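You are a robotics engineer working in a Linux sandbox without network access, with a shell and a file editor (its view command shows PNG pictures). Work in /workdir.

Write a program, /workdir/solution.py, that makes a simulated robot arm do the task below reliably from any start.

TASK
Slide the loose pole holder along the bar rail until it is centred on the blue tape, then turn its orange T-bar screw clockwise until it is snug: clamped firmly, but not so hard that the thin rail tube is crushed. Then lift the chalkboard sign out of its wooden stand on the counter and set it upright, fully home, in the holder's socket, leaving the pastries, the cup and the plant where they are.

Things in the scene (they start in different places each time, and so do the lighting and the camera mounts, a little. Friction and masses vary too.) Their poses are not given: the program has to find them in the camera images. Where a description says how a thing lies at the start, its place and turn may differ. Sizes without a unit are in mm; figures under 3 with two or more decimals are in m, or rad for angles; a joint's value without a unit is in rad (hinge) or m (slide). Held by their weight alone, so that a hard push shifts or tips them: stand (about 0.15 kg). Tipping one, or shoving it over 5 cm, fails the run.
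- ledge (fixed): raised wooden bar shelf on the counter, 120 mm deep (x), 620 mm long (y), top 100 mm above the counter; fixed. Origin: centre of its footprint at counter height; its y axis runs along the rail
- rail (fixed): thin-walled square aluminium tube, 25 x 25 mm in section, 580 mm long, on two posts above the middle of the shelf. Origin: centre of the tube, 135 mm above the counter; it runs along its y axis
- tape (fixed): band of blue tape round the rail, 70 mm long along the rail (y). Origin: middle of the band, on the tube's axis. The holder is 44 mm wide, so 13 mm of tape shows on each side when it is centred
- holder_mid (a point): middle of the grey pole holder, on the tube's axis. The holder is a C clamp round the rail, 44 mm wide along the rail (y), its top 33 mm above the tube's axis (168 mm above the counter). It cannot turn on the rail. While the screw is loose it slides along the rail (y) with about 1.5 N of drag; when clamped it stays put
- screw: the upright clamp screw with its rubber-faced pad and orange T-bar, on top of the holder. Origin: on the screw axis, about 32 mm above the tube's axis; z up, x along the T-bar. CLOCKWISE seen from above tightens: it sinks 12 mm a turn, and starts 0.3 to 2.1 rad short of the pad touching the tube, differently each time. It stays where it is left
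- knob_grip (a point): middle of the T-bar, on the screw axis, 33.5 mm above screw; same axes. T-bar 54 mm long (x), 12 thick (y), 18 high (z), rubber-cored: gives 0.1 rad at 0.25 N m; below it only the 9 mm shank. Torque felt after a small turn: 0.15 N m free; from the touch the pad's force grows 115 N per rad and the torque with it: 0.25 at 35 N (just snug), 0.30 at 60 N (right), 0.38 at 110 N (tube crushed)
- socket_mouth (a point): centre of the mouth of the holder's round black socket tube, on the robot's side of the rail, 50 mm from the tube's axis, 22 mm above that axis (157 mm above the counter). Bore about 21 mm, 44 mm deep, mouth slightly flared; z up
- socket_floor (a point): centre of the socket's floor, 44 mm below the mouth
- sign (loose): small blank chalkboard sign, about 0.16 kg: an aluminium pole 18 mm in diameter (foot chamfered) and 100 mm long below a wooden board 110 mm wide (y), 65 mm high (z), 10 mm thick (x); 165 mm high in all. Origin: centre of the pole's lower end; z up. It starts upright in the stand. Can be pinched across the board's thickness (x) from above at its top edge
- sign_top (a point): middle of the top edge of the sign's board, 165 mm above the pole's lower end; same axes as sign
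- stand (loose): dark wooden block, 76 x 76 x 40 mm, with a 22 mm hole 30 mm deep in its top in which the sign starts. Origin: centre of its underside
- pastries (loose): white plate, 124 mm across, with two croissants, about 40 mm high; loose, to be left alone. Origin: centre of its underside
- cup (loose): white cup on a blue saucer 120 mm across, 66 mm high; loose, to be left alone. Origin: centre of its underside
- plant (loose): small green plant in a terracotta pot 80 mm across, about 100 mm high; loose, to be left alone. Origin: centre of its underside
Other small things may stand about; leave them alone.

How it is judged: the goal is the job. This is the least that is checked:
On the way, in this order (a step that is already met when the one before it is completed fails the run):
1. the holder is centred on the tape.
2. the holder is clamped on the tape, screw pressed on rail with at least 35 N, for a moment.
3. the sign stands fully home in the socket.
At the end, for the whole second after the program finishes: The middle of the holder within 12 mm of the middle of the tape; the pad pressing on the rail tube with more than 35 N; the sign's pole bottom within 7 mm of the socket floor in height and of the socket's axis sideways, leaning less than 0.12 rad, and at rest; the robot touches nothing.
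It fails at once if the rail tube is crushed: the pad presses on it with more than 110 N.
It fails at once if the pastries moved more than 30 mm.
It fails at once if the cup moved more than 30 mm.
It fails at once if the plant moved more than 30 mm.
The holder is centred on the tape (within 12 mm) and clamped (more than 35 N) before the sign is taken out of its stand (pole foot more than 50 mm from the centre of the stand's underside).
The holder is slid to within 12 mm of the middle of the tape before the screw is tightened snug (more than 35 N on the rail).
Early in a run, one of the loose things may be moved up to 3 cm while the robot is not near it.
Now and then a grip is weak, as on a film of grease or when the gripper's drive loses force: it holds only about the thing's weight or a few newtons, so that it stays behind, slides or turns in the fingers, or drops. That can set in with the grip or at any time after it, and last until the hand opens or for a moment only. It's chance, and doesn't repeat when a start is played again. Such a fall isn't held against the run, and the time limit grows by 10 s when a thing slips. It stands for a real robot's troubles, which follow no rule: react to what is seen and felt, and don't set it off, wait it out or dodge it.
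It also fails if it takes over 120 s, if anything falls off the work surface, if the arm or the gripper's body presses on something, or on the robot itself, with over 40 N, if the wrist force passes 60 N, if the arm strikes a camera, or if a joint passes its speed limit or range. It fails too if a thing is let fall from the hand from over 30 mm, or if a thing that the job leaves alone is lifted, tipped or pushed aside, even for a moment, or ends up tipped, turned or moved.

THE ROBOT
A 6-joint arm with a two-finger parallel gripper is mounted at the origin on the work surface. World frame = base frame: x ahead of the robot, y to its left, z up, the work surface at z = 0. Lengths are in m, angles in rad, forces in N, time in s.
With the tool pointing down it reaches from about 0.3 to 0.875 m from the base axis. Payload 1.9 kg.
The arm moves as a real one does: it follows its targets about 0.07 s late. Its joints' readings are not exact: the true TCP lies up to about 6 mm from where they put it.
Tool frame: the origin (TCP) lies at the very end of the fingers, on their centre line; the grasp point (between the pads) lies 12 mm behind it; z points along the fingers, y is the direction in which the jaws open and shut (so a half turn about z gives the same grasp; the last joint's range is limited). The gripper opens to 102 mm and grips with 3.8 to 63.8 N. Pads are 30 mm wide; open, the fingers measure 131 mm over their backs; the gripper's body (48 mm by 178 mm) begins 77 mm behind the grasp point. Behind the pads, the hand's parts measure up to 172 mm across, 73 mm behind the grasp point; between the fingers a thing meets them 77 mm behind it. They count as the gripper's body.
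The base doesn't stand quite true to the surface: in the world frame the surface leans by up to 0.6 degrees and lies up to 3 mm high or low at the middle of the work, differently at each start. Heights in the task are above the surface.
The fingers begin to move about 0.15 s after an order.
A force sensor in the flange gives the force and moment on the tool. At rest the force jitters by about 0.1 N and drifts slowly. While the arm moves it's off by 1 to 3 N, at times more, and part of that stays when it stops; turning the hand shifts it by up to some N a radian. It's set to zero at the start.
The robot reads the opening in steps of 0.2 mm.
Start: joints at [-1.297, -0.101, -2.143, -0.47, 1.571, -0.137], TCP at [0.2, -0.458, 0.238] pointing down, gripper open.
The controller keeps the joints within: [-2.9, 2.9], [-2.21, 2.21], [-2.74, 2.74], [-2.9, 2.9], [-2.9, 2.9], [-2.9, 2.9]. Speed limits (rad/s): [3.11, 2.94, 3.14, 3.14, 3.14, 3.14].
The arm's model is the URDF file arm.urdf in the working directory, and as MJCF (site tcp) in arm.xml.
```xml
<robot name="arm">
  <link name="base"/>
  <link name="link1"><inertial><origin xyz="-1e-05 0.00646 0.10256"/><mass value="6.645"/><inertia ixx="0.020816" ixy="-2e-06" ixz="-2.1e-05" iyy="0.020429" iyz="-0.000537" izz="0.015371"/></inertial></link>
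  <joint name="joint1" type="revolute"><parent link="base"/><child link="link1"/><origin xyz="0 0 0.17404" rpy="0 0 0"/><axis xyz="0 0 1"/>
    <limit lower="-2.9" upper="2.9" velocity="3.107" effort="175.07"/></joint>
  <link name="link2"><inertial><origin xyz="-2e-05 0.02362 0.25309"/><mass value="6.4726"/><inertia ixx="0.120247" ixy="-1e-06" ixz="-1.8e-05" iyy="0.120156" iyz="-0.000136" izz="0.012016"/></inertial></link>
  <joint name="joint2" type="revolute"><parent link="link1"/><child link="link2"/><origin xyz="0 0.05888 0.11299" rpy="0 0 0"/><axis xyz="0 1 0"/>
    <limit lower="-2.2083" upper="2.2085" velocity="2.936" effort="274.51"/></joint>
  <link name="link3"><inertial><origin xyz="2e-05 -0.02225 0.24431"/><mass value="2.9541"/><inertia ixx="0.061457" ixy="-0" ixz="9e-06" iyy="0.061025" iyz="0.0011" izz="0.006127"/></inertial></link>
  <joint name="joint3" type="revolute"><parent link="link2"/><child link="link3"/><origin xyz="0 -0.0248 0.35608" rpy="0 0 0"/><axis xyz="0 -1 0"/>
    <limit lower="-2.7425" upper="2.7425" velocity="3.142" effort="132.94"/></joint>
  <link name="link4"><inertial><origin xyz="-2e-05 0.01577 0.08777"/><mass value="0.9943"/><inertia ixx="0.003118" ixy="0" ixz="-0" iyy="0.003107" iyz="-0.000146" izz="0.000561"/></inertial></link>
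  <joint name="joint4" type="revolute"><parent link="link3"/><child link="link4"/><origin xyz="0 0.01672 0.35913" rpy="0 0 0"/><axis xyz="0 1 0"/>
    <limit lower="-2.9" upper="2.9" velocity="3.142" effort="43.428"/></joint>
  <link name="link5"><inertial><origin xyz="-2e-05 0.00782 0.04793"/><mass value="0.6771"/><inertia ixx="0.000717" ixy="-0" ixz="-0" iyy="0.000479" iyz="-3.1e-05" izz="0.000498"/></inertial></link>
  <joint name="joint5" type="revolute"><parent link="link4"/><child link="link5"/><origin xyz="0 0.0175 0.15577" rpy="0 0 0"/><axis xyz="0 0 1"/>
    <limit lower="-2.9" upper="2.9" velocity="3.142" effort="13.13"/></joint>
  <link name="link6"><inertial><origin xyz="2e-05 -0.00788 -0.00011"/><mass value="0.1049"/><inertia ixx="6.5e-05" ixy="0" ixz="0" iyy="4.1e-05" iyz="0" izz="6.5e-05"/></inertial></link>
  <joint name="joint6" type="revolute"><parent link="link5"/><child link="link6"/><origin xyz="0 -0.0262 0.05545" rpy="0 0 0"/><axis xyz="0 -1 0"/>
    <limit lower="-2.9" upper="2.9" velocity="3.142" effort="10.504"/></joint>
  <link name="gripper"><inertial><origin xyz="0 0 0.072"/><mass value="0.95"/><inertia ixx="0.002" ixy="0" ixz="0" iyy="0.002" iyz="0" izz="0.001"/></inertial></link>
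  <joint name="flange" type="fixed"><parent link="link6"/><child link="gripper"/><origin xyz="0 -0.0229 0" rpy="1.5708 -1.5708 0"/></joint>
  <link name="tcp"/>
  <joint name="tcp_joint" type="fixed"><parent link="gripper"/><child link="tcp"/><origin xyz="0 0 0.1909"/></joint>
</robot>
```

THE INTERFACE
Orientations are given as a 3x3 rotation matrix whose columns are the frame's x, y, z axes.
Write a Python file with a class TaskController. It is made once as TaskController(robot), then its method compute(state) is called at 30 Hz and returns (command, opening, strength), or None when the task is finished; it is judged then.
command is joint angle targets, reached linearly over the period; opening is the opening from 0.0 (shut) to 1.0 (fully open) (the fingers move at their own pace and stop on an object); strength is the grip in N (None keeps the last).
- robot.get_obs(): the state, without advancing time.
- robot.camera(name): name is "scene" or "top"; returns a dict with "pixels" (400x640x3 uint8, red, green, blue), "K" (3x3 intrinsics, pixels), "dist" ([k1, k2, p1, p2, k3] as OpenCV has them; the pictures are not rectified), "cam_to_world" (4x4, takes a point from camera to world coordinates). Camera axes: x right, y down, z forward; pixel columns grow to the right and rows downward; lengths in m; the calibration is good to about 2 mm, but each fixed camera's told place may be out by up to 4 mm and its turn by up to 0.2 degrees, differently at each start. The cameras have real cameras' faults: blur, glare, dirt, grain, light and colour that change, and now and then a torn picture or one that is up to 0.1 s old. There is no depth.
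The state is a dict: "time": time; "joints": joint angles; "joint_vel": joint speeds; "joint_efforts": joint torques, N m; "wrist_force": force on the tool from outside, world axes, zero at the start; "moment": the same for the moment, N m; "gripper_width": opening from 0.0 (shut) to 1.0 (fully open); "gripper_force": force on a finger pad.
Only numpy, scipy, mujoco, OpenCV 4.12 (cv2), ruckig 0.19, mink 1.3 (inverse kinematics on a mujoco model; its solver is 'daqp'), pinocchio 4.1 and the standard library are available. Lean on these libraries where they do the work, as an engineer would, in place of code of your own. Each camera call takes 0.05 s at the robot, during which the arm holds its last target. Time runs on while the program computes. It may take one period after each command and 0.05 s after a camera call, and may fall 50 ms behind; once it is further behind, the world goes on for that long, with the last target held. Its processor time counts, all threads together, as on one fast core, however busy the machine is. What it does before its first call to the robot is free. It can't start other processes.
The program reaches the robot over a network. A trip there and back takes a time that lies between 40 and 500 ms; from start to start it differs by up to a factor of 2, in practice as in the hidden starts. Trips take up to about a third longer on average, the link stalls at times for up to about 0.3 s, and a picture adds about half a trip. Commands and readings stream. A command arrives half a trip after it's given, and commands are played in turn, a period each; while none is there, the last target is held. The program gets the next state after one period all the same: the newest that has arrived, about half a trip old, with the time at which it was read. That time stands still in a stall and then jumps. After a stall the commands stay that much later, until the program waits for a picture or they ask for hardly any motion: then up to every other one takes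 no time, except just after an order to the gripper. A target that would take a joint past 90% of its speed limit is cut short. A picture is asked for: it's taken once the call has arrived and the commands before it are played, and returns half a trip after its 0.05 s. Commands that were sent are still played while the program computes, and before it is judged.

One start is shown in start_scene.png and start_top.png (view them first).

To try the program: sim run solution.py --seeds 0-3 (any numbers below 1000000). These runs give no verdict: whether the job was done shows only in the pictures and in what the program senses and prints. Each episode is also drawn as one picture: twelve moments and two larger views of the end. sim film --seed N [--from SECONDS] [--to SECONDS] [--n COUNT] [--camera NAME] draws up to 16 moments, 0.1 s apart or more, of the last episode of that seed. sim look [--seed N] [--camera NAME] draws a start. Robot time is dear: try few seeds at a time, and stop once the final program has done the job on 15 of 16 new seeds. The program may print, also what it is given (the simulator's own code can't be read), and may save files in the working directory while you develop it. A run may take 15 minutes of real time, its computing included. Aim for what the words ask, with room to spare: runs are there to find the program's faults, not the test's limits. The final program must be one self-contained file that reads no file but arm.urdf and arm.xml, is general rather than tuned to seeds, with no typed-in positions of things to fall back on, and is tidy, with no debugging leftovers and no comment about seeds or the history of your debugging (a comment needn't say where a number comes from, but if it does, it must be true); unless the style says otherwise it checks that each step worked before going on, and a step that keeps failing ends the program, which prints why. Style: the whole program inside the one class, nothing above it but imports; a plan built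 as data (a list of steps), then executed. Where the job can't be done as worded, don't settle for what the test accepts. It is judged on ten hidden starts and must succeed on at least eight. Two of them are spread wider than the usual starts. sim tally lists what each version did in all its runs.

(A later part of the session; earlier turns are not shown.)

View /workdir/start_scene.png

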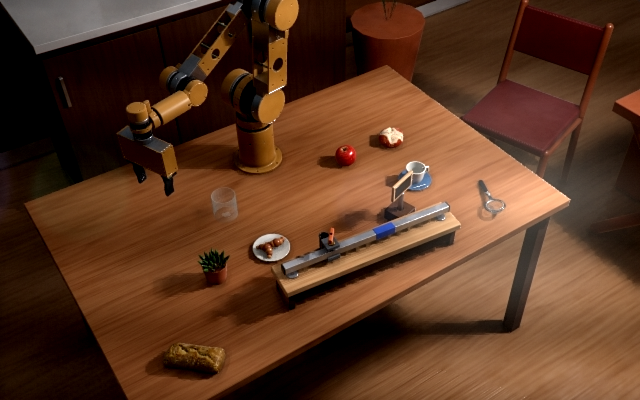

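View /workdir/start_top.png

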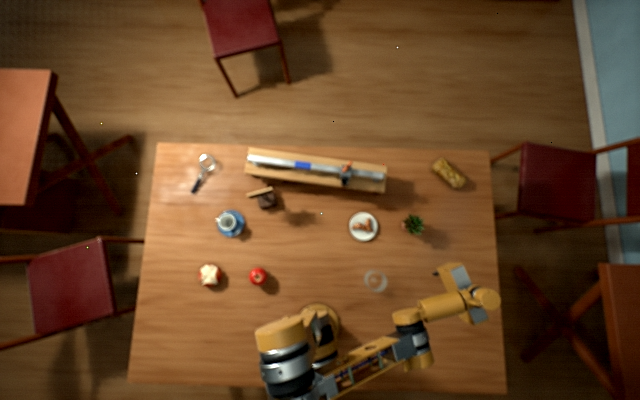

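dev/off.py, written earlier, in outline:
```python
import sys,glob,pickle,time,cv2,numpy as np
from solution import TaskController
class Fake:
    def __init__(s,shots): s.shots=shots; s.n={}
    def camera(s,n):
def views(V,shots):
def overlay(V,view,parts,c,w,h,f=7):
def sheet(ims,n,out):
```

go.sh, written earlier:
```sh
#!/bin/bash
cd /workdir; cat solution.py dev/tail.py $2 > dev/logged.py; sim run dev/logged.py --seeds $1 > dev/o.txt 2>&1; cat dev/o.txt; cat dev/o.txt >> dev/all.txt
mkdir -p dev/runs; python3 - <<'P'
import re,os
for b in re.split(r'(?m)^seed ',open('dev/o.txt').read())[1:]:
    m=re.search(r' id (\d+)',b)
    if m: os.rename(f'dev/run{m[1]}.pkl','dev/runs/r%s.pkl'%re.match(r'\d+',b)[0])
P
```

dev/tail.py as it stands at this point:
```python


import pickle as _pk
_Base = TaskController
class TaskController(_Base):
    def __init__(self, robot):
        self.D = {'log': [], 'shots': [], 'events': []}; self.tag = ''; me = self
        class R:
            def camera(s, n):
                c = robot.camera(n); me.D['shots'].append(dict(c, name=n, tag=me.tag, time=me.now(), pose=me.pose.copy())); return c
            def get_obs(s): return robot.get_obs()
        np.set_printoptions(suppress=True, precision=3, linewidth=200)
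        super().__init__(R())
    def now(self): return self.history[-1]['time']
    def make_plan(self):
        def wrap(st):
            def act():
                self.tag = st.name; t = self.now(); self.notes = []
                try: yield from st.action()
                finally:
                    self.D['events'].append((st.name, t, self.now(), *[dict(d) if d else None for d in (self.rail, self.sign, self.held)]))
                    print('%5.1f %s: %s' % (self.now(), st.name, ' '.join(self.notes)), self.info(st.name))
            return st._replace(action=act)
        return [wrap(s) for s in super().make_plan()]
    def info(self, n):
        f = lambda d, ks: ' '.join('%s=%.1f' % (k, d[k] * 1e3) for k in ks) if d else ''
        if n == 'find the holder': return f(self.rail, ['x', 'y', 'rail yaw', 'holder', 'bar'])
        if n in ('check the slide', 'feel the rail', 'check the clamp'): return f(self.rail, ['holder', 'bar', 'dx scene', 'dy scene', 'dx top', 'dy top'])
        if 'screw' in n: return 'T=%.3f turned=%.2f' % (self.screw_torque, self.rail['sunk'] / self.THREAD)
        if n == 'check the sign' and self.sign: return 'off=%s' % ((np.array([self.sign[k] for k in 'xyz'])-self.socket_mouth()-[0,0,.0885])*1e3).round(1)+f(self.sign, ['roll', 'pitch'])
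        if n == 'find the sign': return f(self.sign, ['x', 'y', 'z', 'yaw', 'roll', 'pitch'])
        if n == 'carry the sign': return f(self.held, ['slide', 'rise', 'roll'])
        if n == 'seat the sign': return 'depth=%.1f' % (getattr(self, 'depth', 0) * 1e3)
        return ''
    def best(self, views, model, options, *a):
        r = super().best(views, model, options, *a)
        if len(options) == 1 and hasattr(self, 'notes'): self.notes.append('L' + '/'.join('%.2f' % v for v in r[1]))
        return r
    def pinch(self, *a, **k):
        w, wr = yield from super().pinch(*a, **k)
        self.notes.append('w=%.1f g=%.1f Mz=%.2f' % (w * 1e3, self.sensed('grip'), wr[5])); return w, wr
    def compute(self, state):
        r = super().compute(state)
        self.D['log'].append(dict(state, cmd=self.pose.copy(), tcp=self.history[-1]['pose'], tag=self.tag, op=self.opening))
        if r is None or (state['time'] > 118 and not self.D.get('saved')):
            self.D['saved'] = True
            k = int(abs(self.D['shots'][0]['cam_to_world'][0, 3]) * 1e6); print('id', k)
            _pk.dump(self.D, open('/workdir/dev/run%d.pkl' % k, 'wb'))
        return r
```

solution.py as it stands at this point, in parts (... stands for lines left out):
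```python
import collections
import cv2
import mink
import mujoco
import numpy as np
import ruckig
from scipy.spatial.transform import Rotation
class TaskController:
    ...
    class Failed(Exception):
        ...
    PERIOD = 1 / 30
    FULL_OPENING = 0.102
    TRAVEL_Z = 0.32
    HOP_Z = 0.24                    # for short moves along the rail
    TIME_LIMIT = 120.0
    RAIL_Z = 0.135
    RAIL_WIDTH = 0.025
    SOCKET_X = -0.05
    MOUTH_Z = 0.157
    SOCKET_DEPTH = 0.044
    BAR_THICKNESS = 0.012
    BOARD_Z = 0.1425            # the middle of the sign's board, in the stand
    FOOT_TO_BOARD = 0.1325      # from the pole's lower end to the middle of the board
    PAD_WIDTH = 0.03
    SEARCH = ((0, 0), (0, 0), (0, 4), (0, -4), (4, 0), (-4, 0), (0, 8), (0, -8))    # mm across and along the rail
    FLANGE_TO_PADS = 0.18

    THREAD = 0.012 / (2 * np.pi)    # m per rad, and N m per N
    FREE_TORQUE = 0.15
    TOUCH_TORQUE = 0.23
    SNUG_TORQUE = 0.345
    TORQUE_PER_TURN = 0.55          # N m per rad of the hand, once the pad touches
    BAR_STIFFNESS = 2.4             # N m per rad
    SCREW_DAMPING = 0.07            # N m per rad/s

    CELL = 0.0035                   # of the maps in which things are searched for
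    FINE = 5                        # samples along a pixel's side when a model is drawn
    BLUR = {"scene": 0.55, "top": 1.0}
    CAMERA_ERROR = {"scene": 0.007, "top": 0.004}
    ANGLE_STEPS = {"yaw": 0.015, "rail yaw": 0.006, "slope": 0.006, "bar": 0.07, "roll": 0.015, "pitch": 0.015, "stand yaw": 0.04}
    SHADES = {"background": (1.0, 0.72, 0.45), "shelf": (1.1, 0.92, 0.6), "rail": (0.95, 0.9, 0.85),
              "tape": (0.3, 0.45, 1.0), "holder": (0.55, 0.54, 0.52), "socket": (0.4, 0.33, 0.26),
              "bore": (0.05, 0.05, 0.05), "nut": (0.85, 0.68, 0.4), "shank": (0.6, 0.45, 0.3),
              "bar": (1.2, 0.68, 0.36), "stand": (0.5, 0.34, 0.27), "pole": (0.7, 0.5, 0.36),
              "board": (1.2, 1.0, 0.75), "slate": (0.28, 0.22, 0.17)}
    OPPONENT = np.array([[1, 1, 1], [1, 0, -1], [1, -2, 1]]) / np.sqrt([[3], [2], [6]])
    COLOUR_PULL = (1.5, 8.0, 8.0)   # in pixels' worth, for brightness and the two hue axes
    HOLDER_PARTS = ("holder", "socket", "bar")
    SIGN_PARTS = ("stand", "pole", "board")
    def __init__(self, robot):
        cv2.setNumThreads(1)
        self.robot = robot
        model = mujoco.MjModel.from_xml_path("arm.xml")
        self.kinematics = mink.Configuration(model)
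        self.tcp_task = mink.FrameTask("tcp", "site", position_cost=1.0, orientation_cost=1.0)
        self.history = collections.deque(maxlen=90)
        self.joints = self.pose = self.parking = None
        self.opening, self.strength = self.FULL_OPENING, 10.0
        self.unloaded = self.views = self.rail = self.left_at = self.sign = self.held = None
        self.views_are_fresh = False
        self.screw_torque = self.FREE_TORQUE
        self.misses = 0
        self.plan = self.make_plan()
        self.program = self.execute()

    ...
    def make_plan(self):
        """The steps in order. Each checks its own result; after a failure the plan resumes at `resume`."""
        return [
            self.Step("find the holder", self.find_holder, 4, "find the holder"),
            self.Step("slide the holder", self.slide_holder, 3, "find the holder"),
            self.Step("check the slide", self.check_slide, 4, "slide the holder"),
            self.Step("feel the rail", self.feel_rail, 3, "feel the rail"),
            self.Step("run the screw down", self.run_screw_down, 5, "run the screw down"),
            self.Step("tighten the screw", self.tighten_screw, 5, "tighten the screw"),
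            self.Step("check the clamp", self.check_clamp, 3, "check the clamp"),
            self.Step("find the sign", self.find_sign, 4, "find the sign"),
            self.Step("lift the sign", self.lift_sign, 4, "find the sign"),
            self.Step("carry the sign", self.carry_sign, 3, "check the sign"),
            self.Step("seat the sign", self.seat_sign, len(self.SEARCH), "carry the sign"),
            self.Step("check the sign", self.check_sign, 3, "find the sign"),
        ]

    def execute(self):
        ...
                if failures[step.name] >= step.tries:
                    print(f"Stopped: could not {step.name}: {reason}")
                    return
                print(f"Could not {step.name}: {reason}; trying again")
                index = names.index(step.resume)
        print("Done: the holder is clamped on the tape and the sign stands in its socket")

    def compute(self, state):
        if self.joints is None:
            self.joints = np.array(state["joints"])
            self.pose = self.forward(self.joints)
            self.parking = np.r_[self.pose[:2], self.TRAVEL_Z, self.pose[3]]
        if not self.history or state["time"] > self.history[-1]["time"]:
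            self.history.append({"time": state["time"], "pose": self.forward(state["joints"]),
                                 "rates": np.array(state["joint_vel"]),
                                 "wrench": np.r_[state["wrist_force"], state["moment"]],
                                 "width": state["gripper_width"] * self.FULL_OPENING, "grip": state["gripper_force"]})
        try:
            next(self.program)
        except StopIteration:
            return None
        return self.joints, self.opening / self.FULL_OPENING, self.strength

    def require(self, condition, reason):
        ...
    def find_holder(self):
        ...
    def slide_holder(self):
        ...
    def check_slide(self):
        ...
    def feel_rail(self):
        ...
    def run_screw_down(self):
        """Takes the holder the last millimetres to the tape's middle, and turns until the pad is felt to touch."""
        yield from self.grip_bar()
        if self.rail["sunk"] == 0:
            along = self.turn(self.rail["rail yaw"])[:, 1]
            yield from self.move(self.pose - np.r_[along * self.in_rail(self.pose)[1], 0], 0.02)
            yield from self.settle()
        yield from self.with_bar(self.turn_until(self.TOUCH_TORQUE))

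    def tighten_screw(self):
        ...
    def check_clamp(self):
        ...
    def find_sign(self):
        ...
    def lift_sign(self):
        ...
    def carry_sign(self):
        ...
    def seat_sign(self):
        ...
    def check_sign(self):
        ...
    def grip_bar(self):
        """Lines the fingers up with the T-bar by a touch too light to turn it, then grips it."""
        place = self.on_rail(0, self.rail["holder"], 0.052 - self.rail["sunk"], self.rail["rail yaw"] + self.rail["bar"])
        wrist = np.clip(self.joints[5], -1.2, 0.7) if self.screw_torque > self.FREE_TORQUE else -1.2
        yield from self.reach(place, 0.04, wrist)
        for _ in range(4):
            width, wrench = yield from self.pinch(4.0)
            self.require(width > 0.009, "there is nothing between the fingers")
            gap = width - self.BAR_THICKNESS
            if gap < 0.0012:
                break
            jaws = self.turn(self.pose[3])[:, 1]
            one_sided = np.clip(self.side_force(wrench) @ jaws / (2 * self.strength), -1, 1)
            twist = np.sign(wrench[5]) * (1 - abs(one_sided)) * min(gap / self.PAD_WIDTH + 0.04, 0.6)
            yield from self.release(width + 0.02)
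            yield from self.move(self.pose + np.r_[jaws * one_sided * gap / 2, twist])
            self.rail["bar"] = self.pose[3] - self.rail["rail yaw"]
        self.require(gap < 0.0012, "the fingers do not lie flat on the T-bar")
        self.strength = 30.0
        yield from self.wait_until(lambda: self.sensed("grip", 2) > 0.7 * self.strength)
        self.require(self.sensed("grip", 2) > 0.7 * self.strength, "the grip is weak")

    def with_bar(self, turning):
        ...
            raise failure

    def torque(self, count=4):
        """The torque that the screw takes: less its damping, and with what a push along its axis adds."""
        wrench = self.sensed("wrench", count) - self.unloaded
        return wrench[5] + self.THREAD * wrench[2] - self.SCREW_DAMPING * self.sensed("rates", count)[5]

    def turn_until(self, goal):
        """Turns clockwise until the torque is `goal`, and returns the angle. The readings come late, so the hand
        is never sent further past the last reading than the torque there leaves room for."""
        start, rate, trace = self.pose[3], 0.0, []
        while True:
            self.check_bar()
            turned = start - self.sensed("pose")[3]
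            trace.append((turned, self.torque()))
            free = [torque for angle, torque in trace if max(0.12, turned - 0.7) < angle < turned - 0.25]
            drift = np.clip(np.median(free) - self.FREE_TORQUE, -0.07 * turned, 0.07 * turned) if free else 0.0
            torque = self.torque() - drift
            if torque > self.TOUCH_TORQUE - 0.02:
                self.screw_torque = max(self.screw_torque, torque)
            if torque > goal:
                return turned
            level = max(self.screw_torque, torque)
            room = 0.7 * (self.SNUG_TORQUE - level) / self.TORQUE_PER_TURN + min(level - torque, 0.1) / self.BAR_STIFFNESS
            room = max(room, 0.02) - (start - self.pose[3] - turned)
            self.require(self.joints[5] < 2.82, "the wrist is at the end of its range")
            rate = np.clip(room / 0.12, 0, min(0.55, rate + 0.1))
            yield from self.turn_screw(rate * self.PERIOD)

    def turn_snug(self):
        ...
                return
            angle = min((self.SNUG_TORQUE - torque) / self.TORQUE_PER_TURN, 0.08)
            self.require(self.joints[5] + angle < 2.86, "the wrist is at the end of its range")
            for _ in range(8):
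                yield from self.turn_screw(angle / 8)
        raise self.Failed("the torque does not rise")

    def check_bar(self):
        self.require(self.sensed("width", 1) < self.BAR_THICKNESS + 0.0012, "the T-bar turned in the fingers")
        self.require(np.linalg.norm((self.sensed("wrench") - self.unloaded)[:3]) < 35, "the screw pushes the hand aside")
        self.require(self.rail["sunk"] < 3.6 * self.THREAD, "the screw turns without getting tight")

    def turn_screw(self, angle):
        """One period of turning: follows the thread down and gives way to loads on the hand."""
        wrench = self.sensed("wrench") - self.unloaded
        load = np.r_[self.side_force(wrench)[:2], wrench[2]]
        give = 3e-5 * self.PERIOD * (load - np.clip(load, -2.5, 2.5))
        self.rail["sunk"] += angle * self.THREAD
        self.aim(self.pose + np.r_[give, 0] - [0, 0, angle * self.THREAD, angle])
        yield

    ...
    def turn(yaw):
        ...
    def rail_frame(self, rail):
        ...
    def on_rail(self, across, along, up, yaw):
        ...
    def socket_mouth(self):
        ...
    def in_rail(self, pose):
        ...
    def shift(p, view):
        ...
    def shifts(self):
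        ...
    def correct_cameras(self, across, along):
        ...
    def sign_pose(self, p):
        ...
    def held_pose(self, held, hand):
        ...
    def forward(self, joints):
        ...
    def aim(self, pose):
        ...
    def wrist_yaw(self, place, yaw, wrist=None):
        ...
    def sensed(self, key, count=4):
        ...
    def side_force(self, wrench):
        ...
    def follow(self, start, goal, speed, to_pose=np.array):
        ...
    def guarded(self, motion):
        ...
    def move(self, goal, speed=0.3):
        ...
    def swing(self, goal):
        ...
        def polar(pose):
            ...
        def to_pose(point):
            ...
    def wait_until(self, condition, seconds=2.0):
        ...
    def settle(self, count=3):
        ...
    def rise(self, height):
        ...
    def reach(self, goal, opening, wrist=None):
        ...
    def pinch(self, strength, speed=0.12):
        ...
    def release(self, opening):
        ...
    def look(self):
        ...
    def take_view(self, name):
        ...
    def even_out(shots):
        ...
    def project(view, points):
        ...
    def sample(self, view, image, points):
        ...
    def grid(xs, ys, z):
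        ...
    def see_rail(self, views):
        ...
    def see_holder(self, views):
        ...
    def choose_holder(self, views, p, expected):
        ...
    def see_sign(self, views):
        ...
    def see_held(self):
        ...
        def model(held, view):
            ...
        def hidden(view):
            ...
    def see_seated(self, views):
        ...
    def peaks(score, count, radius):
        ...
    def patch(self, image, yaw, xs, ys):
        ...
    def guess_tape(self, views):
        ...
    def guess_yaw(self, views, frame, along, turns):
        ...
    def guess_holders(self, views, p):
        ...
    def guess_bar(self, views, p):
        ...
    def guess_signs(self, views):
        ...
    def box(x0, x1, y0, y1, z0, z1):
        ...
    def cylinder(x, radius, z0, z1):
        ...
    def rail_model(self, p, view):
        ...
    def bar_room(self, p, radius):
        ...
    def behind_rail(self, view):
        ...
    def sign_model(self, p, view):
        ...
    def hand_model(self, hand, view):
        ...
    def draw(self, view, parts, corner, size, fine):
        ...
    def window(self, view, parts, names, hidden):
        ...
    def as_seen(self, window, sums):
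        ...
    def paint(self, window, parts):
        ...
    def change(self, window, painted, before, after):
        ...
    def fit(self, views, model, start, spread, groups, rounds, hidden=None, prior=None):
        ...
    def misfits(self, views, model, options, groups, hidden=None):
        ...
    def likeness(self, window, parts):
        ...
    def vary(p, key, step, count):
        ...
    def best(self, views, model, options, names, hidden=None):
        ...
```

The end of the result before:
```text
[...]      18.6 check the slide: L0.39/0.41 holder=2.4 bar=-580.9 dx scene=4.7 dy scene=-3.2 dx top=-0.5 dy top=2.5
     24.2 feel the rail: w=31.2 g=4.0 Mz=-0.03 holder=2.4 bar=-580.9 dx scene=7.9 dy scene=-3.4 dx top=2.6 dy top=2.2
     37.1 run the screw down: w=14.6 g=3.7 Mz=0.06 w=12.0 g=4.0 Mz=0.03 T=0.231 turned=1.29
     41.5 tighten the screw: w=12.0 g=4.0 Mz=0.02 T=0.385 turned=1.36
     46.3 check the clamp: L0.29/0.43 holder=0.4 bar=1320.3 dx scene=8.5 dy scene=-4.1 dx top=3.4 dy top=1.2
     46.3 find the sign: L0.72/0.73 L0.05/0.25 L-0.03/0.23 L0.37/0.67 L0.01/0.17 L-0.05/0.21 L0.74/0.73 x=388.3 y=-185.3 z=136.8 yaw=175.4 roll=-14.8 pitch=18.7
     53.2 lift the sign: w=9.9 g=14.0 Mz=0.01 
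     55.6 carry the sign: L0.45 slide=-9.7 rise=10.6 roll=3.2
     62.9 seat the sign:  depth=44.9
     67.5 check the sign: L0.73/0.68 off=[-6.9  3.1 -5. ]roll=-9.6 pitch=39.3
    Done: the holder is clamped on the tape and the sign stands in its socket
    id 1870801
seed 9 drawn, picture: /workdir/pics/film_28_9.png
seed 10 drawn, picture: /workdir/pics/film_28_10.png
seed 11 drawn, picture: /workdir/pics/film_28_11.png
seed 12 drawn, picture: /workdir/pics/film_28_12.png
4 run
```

```bash
cd /workdir; cat > dev/tq.py <<'E'
import pickle,sys,numpy as np,cv2
ims=[]
for f in sys.argv[1:]:
    L=pickle.load(open(f,'rb'))['log']
    idx=[i for i,l in enumerate(L) if ('screw' in l['tag'] or 'T-bar' in l['tag']) and l['gripper_force']>20]
    if not idx: continue
    im=np.full((300,470,3),255,np.uint8); y1=min(L[i]['tcp'][3] for i in idx[-40:])
    for v in (.15,.25,.3,.35,.4): cv2.line(im,(0,int(290-v*640)),(470,int(290-v*640)),(200,200,200)); cv2.putText(im,str(v),(0,int(290-v*640)),0,.35,(0,0,0))
    for a in np.arange(0,-1.01,-.1): cv2.line(im,(int(450+a*420),0),(int(450+a*420),300),(230,230,230))
    segs=np.split(idx,np.flatnonzero(np.diff(idx)>3)+1); out=[]
    for k,sg in enumerate(segs):
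        j=sg[-1]
        while L[j]['gripper_force']>0: j+=1
        z=np.mean([np.r_[l['wrist_force'],l['moment']] for l in L[j:j+8]],0)
        T=np.array([L[i]['moment'][2]-z[5]+.00191*(L[i]['wrist_force'][2]-z[2])-.07*L[i]['joint_vel'][5] for i in sg])
        A=np.array([L[i]['tcp'][3] for i in sg]); A=(y1-A); A-=np.pi*np.round(A.max()/np.pi)
        for a,t in zip(A,T): cv2.circle(im,(int(450+a*420),int(290-t*640)),1,[(0,0,220),(220,0,0),(0,160,0)][k%3],-1)
        out.append('%.3f'%np.convolve(T,np.ones(8)/8,'valid').max())
    cv2.putText(im,f[9:-4]+' '+' '.join(out),(40,14),0,.45,(0,0,0)); ims.append(im); print(f,out)
while len(ims)%4: ims.append(ims[0]*0+255)
cv2.imwrite('dev/p.png',np.vstack([np.hstack(ims[i:i+4]) for i in range(0,len(ims),4)]))
E
python3 dev/tq.py dev/runs/r{0,1,2,3,9,10,11,12}.pkl
cat > dev/ov.py <<'E'
import sys; sys.path.insert(0,'dev')
from off import *
ims=[]
for f in sys.argv[1:]:
    D=pickle.load(open(f,'rb')); V=TaskController(None); row=[]
    for tag in ('find the holder','check the slide','check the clamp'):
        e=[e for e in D['events'] if e[0]==tag]
        if not e: continue
        V.rail=e[0][3]; vs=views(V,[c for c in D['shots'] if c['tag']==tag and c['time']<=e[0][2]])
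        row+=[overlay(V,v,V.rail_model(V.rail,v),V.on_rail(-.01,0,.015,0)[:3],w,22) for v,w in zip(vs,(22,18))]
    if len(row)==6: ims.append(np.hstack(row))
sheet(ims,1,'dev/z.png')
E
python3 dev/ov.py dev/runs/r{12,9,11,1}.pkl
```

View /workdir/dev/p.png

View /workdir/dev/z.png

```text
dev/runs/r0.pkl ['0.397']
dev/runs/r1.pkl ['0.264']
dev/runs/r2.pkl ['0.331']
dev/runs/r3.pkl ['0.355']
dev/runs/r9.pkl ['0.343', '0.368']
dev/runs/r10.pkl ['0.353', '0.394']
dev/runs/r11.pkl ['0.323', '0.375']
dev/runs/r12.pkl ['0.341', '0.386']
```

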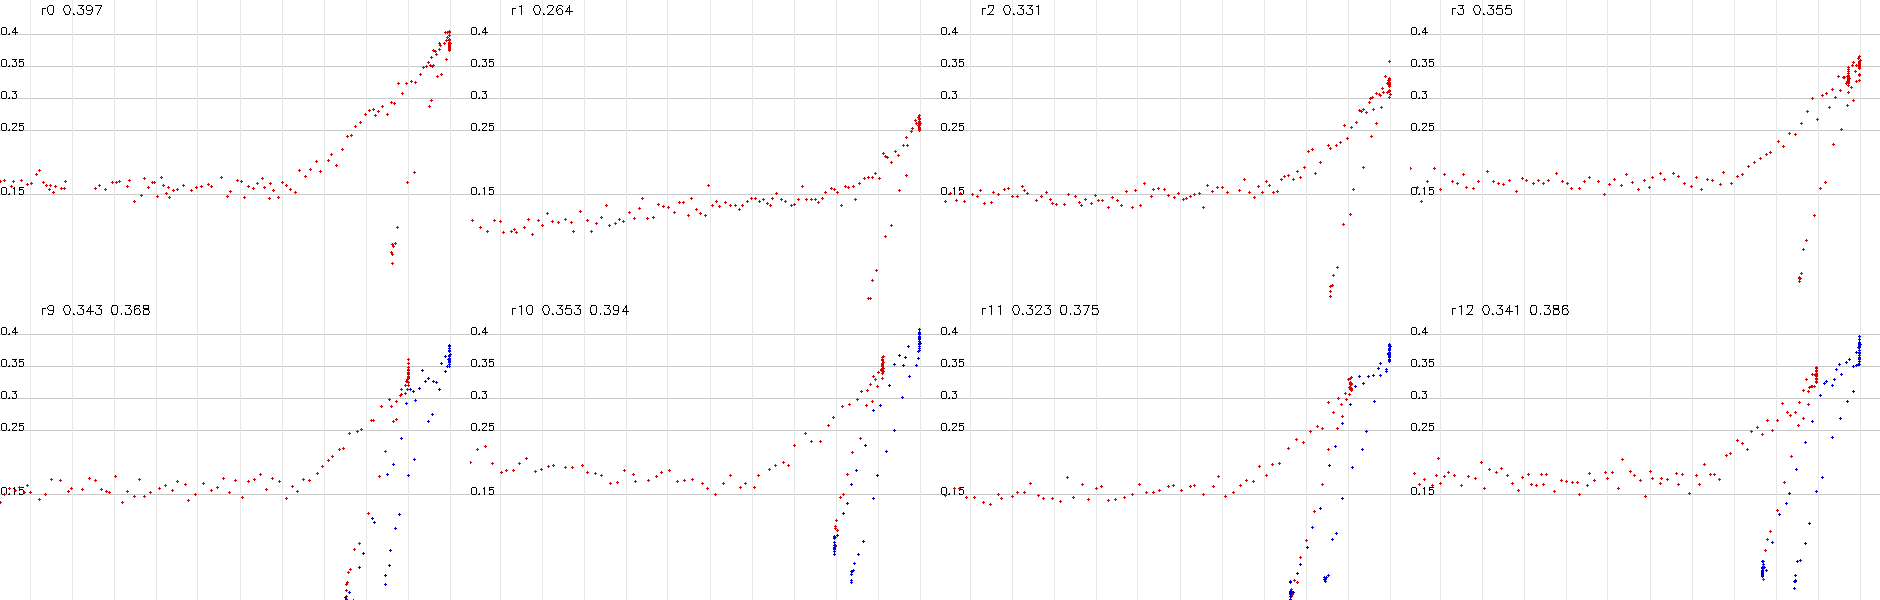

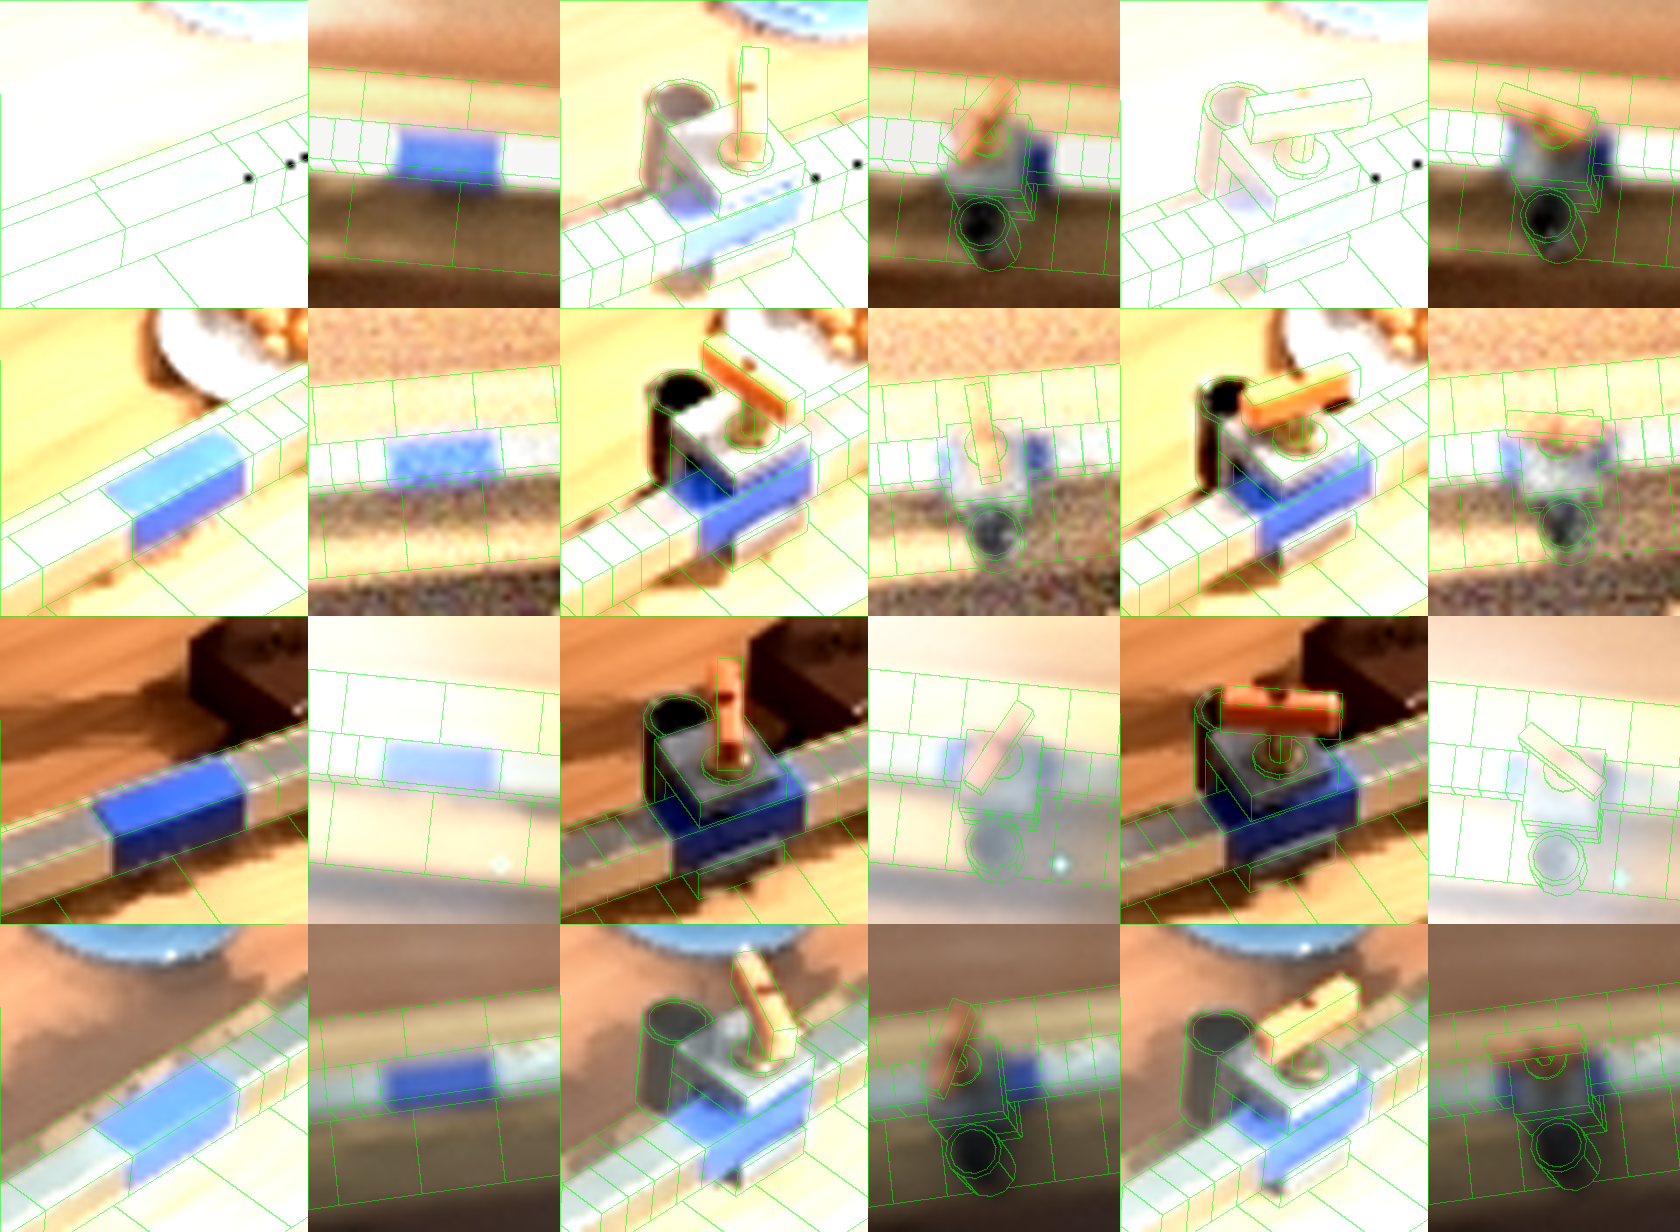

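```bash
cd /workdir; python3 - <<'E'
s=open('solution.py').read()
def rep(a,b,new):
    global s
    i=s.index(a); j=s.index(b,i); s=s[:i]+new+s[j:]
def sub(a,b):
    global s
    assert a in s,a
    s=s.replace(a,b)
sub("TOUCH_TORQUE = 0.23","TOUCH_TORQUE = 0.215")
sub("TORQUE_PER_TURN = 0.55 ","TORQUE_PER_TURN = 0.6  ")
sub("        self.screw_torque = self.FREE_TORQUE\n","        self.pad_touches = False\n")
sub('5, "tighten the screw")','5, "run the screw down")')
sub("self.with_bar(self.turn_until(self.TOUCH_TORQUE))","self.with_bar(self.turn_to_touch())")
sub("if self.screw_torque > self.FREE_TORQUE else","if self.pad_touches else")
rep("    def turn_until","    def check_bar",'''    def wind_up(self):
        """Takes up the give of the T-bar's core, by too little to pass the snug torque. Returns the torque."""
        torque = yield from self.turn_by((self.SNUG_TORQUE - 0.015 - self.torque()) / self.BAR_STIFFNESS)
        self.pad_touches = torque > self.TOUCH_TORQUE - 0.02
        return torque

    def turn_to_touch(self):
        """Turns until the torque rises above that of the free screw. The readings come late, so the hand is
        never sent further past the last reading than the torque there leaves room for."""
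        start, rate, trace = self.pose[3], 0.0, []
        yield from self.wind_up()
        while not self.pad_touches:
            self.check_bar()
            reached = self.sensed("pose")[3]
            turned = start - reached
            trace.append((turned, self.torque()))
            free = [torque for angle, torque in trace if 0.2 < turned - angle < 0.6]
            drift = np.clip(np.median(free) - self.FREE_TORQUE, -0.09 * turned, 0.09 * turned) if free else 0.0
            torque = max(self.torque() - drift, self.FREE_TORQUE)
            self.pad_touches = torque > self.TOUCH_TORQUE
            room = 0.65 * (self.SNUG_TORQUE - torque) / self.TORQUE_PER_TURN - (reached - self.pose[3])
            rate = np.clip(room / 0.1, 0, min(0.5, rate + 0.1))
            yield from self.turn_screw(rate * self.PERIOD)

    def turn_snug(self):
        """Turns to the snug torque in small steps, reading the torque at rest."""
        torque = yield from self.wind_up()
        self.require(self.pad_touches, "the pad does not touch the rail yet")
        for _ in range(5):
            if torque < self.SNUG_TORQUE - 0.012:
                torque = yield from self.turn_by(min((self.SNUG_TORQUE - torque) / self.TORQUE_PER_TURN, 0.1))
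        self.require(torque >= self.SNUG_TORQUE - 0.012, "the torque does not rise")

    def turn_by(self, angle):
        """A small turn. Returns the torque at rest after it."""
        for _ in range(10):
            yield from self.turn_screw(angle / 10)
        yield from self.settle(8)
        self.check_bar()
        return self.torque(8)

''')
sub('''        wrench = self.sensed("wrench") - self.unloaded
        load =''','''        self.require(self.joints[5] + angle < 2.85, "the wrist is at the end of its range")
        wrench = self.sensed("wrench") - self.unloaded
        load =''')
sub('''        if self.rail["sunk"] == 0:''','''        if not self.pad_touches:''')
open('solution.py','w').write(s)
t=open('dev/tail.py').read()
t=t.replace("'T=%.3f turned=%.2f' % (self.screw_torque, self.rail['sunk'] / self.THREAD)","'turned=%.2f' % (self.rail['sunk'] / self.THREAD)")
t=t.replace("    def compute(","    def turn_by(self, a):\n        T = yield from super().turn_by(a)\n        self.notes.append('T=%.3f' % T); return T\n    def compute(")
open('dev/tail.py','w').write(t)
E
dev/go.sh 4-8 | grep -v -e "find the sign" -e drawn -e printed; python3 dev/tq.py dev/runs/r{4,5,6,7,8}.pkl
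```

```text
seed 4: ran (71.16 s, 3.02 s of it while the program computed)
  peaks (forces smoothed over 0.04 s; joint_speed as a share of its limit): {'wrist_N': 25.78, 'joint_speed': 0.63}
      2.5 find the holder: L0.52/0.88 L0.47/0.68 x=623.5 y=41.2 rail yaw=-97.6 holder=-162.0 bar=-405.8
     12.1 slide the holder: w=44.1 g=5.0 Mz=-0.06 
     17.2 check the slide: L0.31/0.66 holder=3.6 bar=-396.0 dx scene=-5.2 dy scene=5.4 dx top=2.2 dy top=-1.1
     22.6 feel the rail: w=39.3 g=4.0 Mz=-0.07 holder=3.6 bar=-396.0 dx scene=-12.8 dy scene=6.1 dx top=-5.4 dy top=-0.3
     35.3 run the screw down: w=12.0 g=4.0 Mz=0.03 T=0.161 turned=1.23
     40.9 tighten the screw: w=12.0 g=4.0 Mz=-0.02 T=0.290 T=0.334 turned=1.33
     46.0 check the clamp: L0.26/0.69 holder=-0.2 bar=1456.1 dx scene=-12.8 dy scene=5.2 dx top=-4.1 dy top=-1.8
     53.7 lift the sign: w=9.9 g=14.0 Mz=0.00 
     55.6 carry the sign: L0.13 slide=0.0 rise=6.0 roll=0.0
     64.4 seat the sign:  depth=42.8
     69.4 check the sign: L0.35/0.70 off=[-2.9 -1.1  0.3]roll=0.3 pitch=43.2
    Done: the holder is clamped on the tape and the sign stands in its socket
    id 1901768
seed 5: ran (67.58 s, 2.75 s of it while the program computed)
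  peaks (forces smoothed over 0.04 s; joint_speed as a share of its limit): {'wrist_N': 26.28, 'joint_speed': 0.64}
      2.6 find the holder: L0.74/0.45 L0.41/0.53 x=632.1 y=159.4 rail yaw=-47.3 holder=-124.2 bar=-191.1
     11.3 slide the holder: w=44.1 g=5.0 Mz=-0.08 
     16.6 check the slide: L0.51/0.45 holder=3.4 bar=-138.8 dx scene=-1.4 dy scene=-1.6 dx top=2.7 dy top=0.9
     22.0 feel the rail: w=33.8 g=4.0 Mz=-0.08 holder=3.4 bar=-138.8 dx scene=-6.3 dy scene=-1.4 dx top=-2.2 dy top=1.1
     34.6 run the screw down: w=12.5 g=3.9 Mz=0.05 T=0.131 turned=1.78
     39.7 tighten the screw: w=12.7 g=3.9 Mz=0.07 T=0.301 T=0.334 turned=1.82
     44.8 check the clamp: L0.51/0.54 holder=0.7 bar=-1922.4 dx scene=-6.0 dy scene=-0.5 dx top=-0.7 dy top=0.9
     51.7 lift the sign: w=9.9 g=14.0 Mz=-0.00 
     54.2 carry the sign: L0.32 slide=4.0 rise=5.7 roll=-8.3
     61.4 seat the sign:  depth=46.2
     66.0 check the sign: L0.78/0.59 off=[-3.4 -1.  -2. ]roll=15.0 pitch=37.2
    Done: the holder is clamped on the tape and the sign stands in its socket
    id 1881052
seed 6: ran (65.61 s, 2.79 s of it while the program computed)
  peaks (forces smoothed over 0.04 s; joint_speed as a share of its limit): {'wrist_N': 25.18, 'joint_speed': 0.51}
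      2.1 find the holder: L0.27/0.73 L0.54/0.60 x=626.4 y=64.8 rail yaw=-23.8 holder=-248.4 bar=-774.1
     11.9 slide the holder: w=44.1 g=5.0 Mz=-0.08 
     16.6 check the slide: L0.36/0.58 holder=2.1 bar=-788.6 dx scene=0.1 dy scene=-0.0 dx top=1.2 dy top=-0.8
     22.1 feel the rail: w=30.3 g=4.0 Mz=-0.10 holder=2.1 bar=-788.6 dx scene=-3.1 dy scene=0.1 dx top=-2.0 dy top=-0.7
     31.7 run the screw down: w=12.2 g=4.0 Mz=-0.06 T=0.146 turned=0.92
     37.5 tighten the screw: w=12.0 g=4.0 Mz=0.00 T=0.314 T=0.328 T=0.355 turned=0.99
     42.6 check the clamp: L0.33/0.58 holder=0.5 bar=1335.4 dx scene=-2.8 dy scene=0.4 dx top=-2.2 dy top=-0.5
     49.6 lift the sign: w=9.9 g=14.0 Mz=-0.00 
     51.8 carry the sign: L0.25 slide=0.0 rise=6.0 roll=0.0
     59.0 seat the sign:  depth=45.0
     64.0 check the sign: L0.31/0.63 off=[-3.4 -2.4 -1.3]roll=12.7 pitch=58.0
    Done: the holder is clamped on the tape and the sign stands in its socket
    id 1888829
seed 7: ran (63.3 s, 2.85 s of it while the program computed)
  peaks (forces smoothed over 0.04 s; joint_speed as a share of its limit): {'wrist_N': 24.14, 'joint_speed': 0.63}
      1.7 find the holder: L0.32/0.88 L0.38/0.59 x=542.9 y=170.0 rail yaw=-58.9 holder=-227.7 bar=-193.0
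     11.1 slide the holder: w=44.1 g=5.0 Mz=-0.10 
     15.6 check the slide: L0.27/0.63 holder=3.5 bar=-158.1 dx scene=-3.7 dy scene=7.0 dx top=2.1 dy top=-1.5
     20.8 feel the rail: w=36.6 g=4.0 Mz=-0.08 holder=3.5 bar=-158.1 dx scene=-9.8 dy scene=7.4 dx top=-4.0 dy top=-1.1
     32.8 run the screw down: w=12.0 g=4.0 Mz=0.02 T=0.149 turned=1.92
     37.2 tighten the screw: w=12.0 g=4.0 Mz=-0.02 T=0.318 T=0.349 turned=1.96
     41.5 check the clamp: L0.23/0.69 holder=0.3 bar=1012.2 dx scene=-9.8 dy scene=7.1 dx top=-4.0 dy top=-1.6
     49.3 lift the sign: w=9.9 g=13.9 Mz=0.00 
     51.0 carry the sign: L-0.07 slide=0.0 rise=6.0 roll=0.0
     57.5 seat the sign:  depth=44.0
     61.8 check the sign: L0.40/0.61 off=[-2.5 -1.2  0. ]roll=-2.8 pitch=17.4
    Done: the holder is clamped on the tape and the sign stands in its socket
    id 1862189
seed 8: ran (65.53 s, 2.39 s of it while the program computed)
  peaks (forces smoothed over 0.04 s; joint_speed as a share of its limit): {'wrist_N': 23.46, 'joint_speed': 0.65}
      1.8 find the holder: L0.32/0.86 L0.48/0.64 x=686.1 y=67.0 rail yaw=67.0 holder=-178.4 bar=-197.7
     10.4 slide the holder: w=43.9 g=5.0 Mz=-0.04 
     14.8 check the slide: L0.32/0.66 holder=-0.5 bar=-154.3 dx scene=8.5 dy scene=-4.8 dx top=-2.1 dy top=-2.1
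     20.4 feel the rail: w=25.2 g=4.0 Mz=-0.04 holder=-0.5 bar=-154.3 dx scene=8.5 dy scene=-4.8 dx top=-2.0 dy top=-2.1
     33.2 run the screw down: w=12.5 g=3.9 Mz=0.06 T=0.154 turned=1.60
     38.0 tighten the screw: w=12.5 g=3.9 Mz=-0.05 T=0.291 T=0.361 turned=1.71
     42.8 check the clamp: L0.30/0.63 holder=-0.1 bar=-1872.7 dx scene=8.3 dy scene=-4.7 dx top=-1.8 dy top=-3.0
     50.6 lift the sign: w=9.9 g=14.0 Mz=0.01 
     52.3 carry the sign: L0.25 slide=1.9 rise=6.6 roll=-7.2
     59.2 seat the sign:  depth=46.3
     63.9 check the sign: L0.59/0.71 off=[-1.8 -1.7 -1.4]roll=-5.3 pitch=34.0
    Done: the holder is clamped on the tape and the sign stands in its socket
    id 1913406
5 run
dev/runs/r4.pkl ['0.311', '0.333']
dev/runs/r5.pkl ['0.313', '0.344']
dev/runs/r6.pkl ['0.322', '0.362']
dev/runs/r7.pkl ['0.328', '0.357']
dev/runs/r8.pkl ['0.303', '0.359']
```

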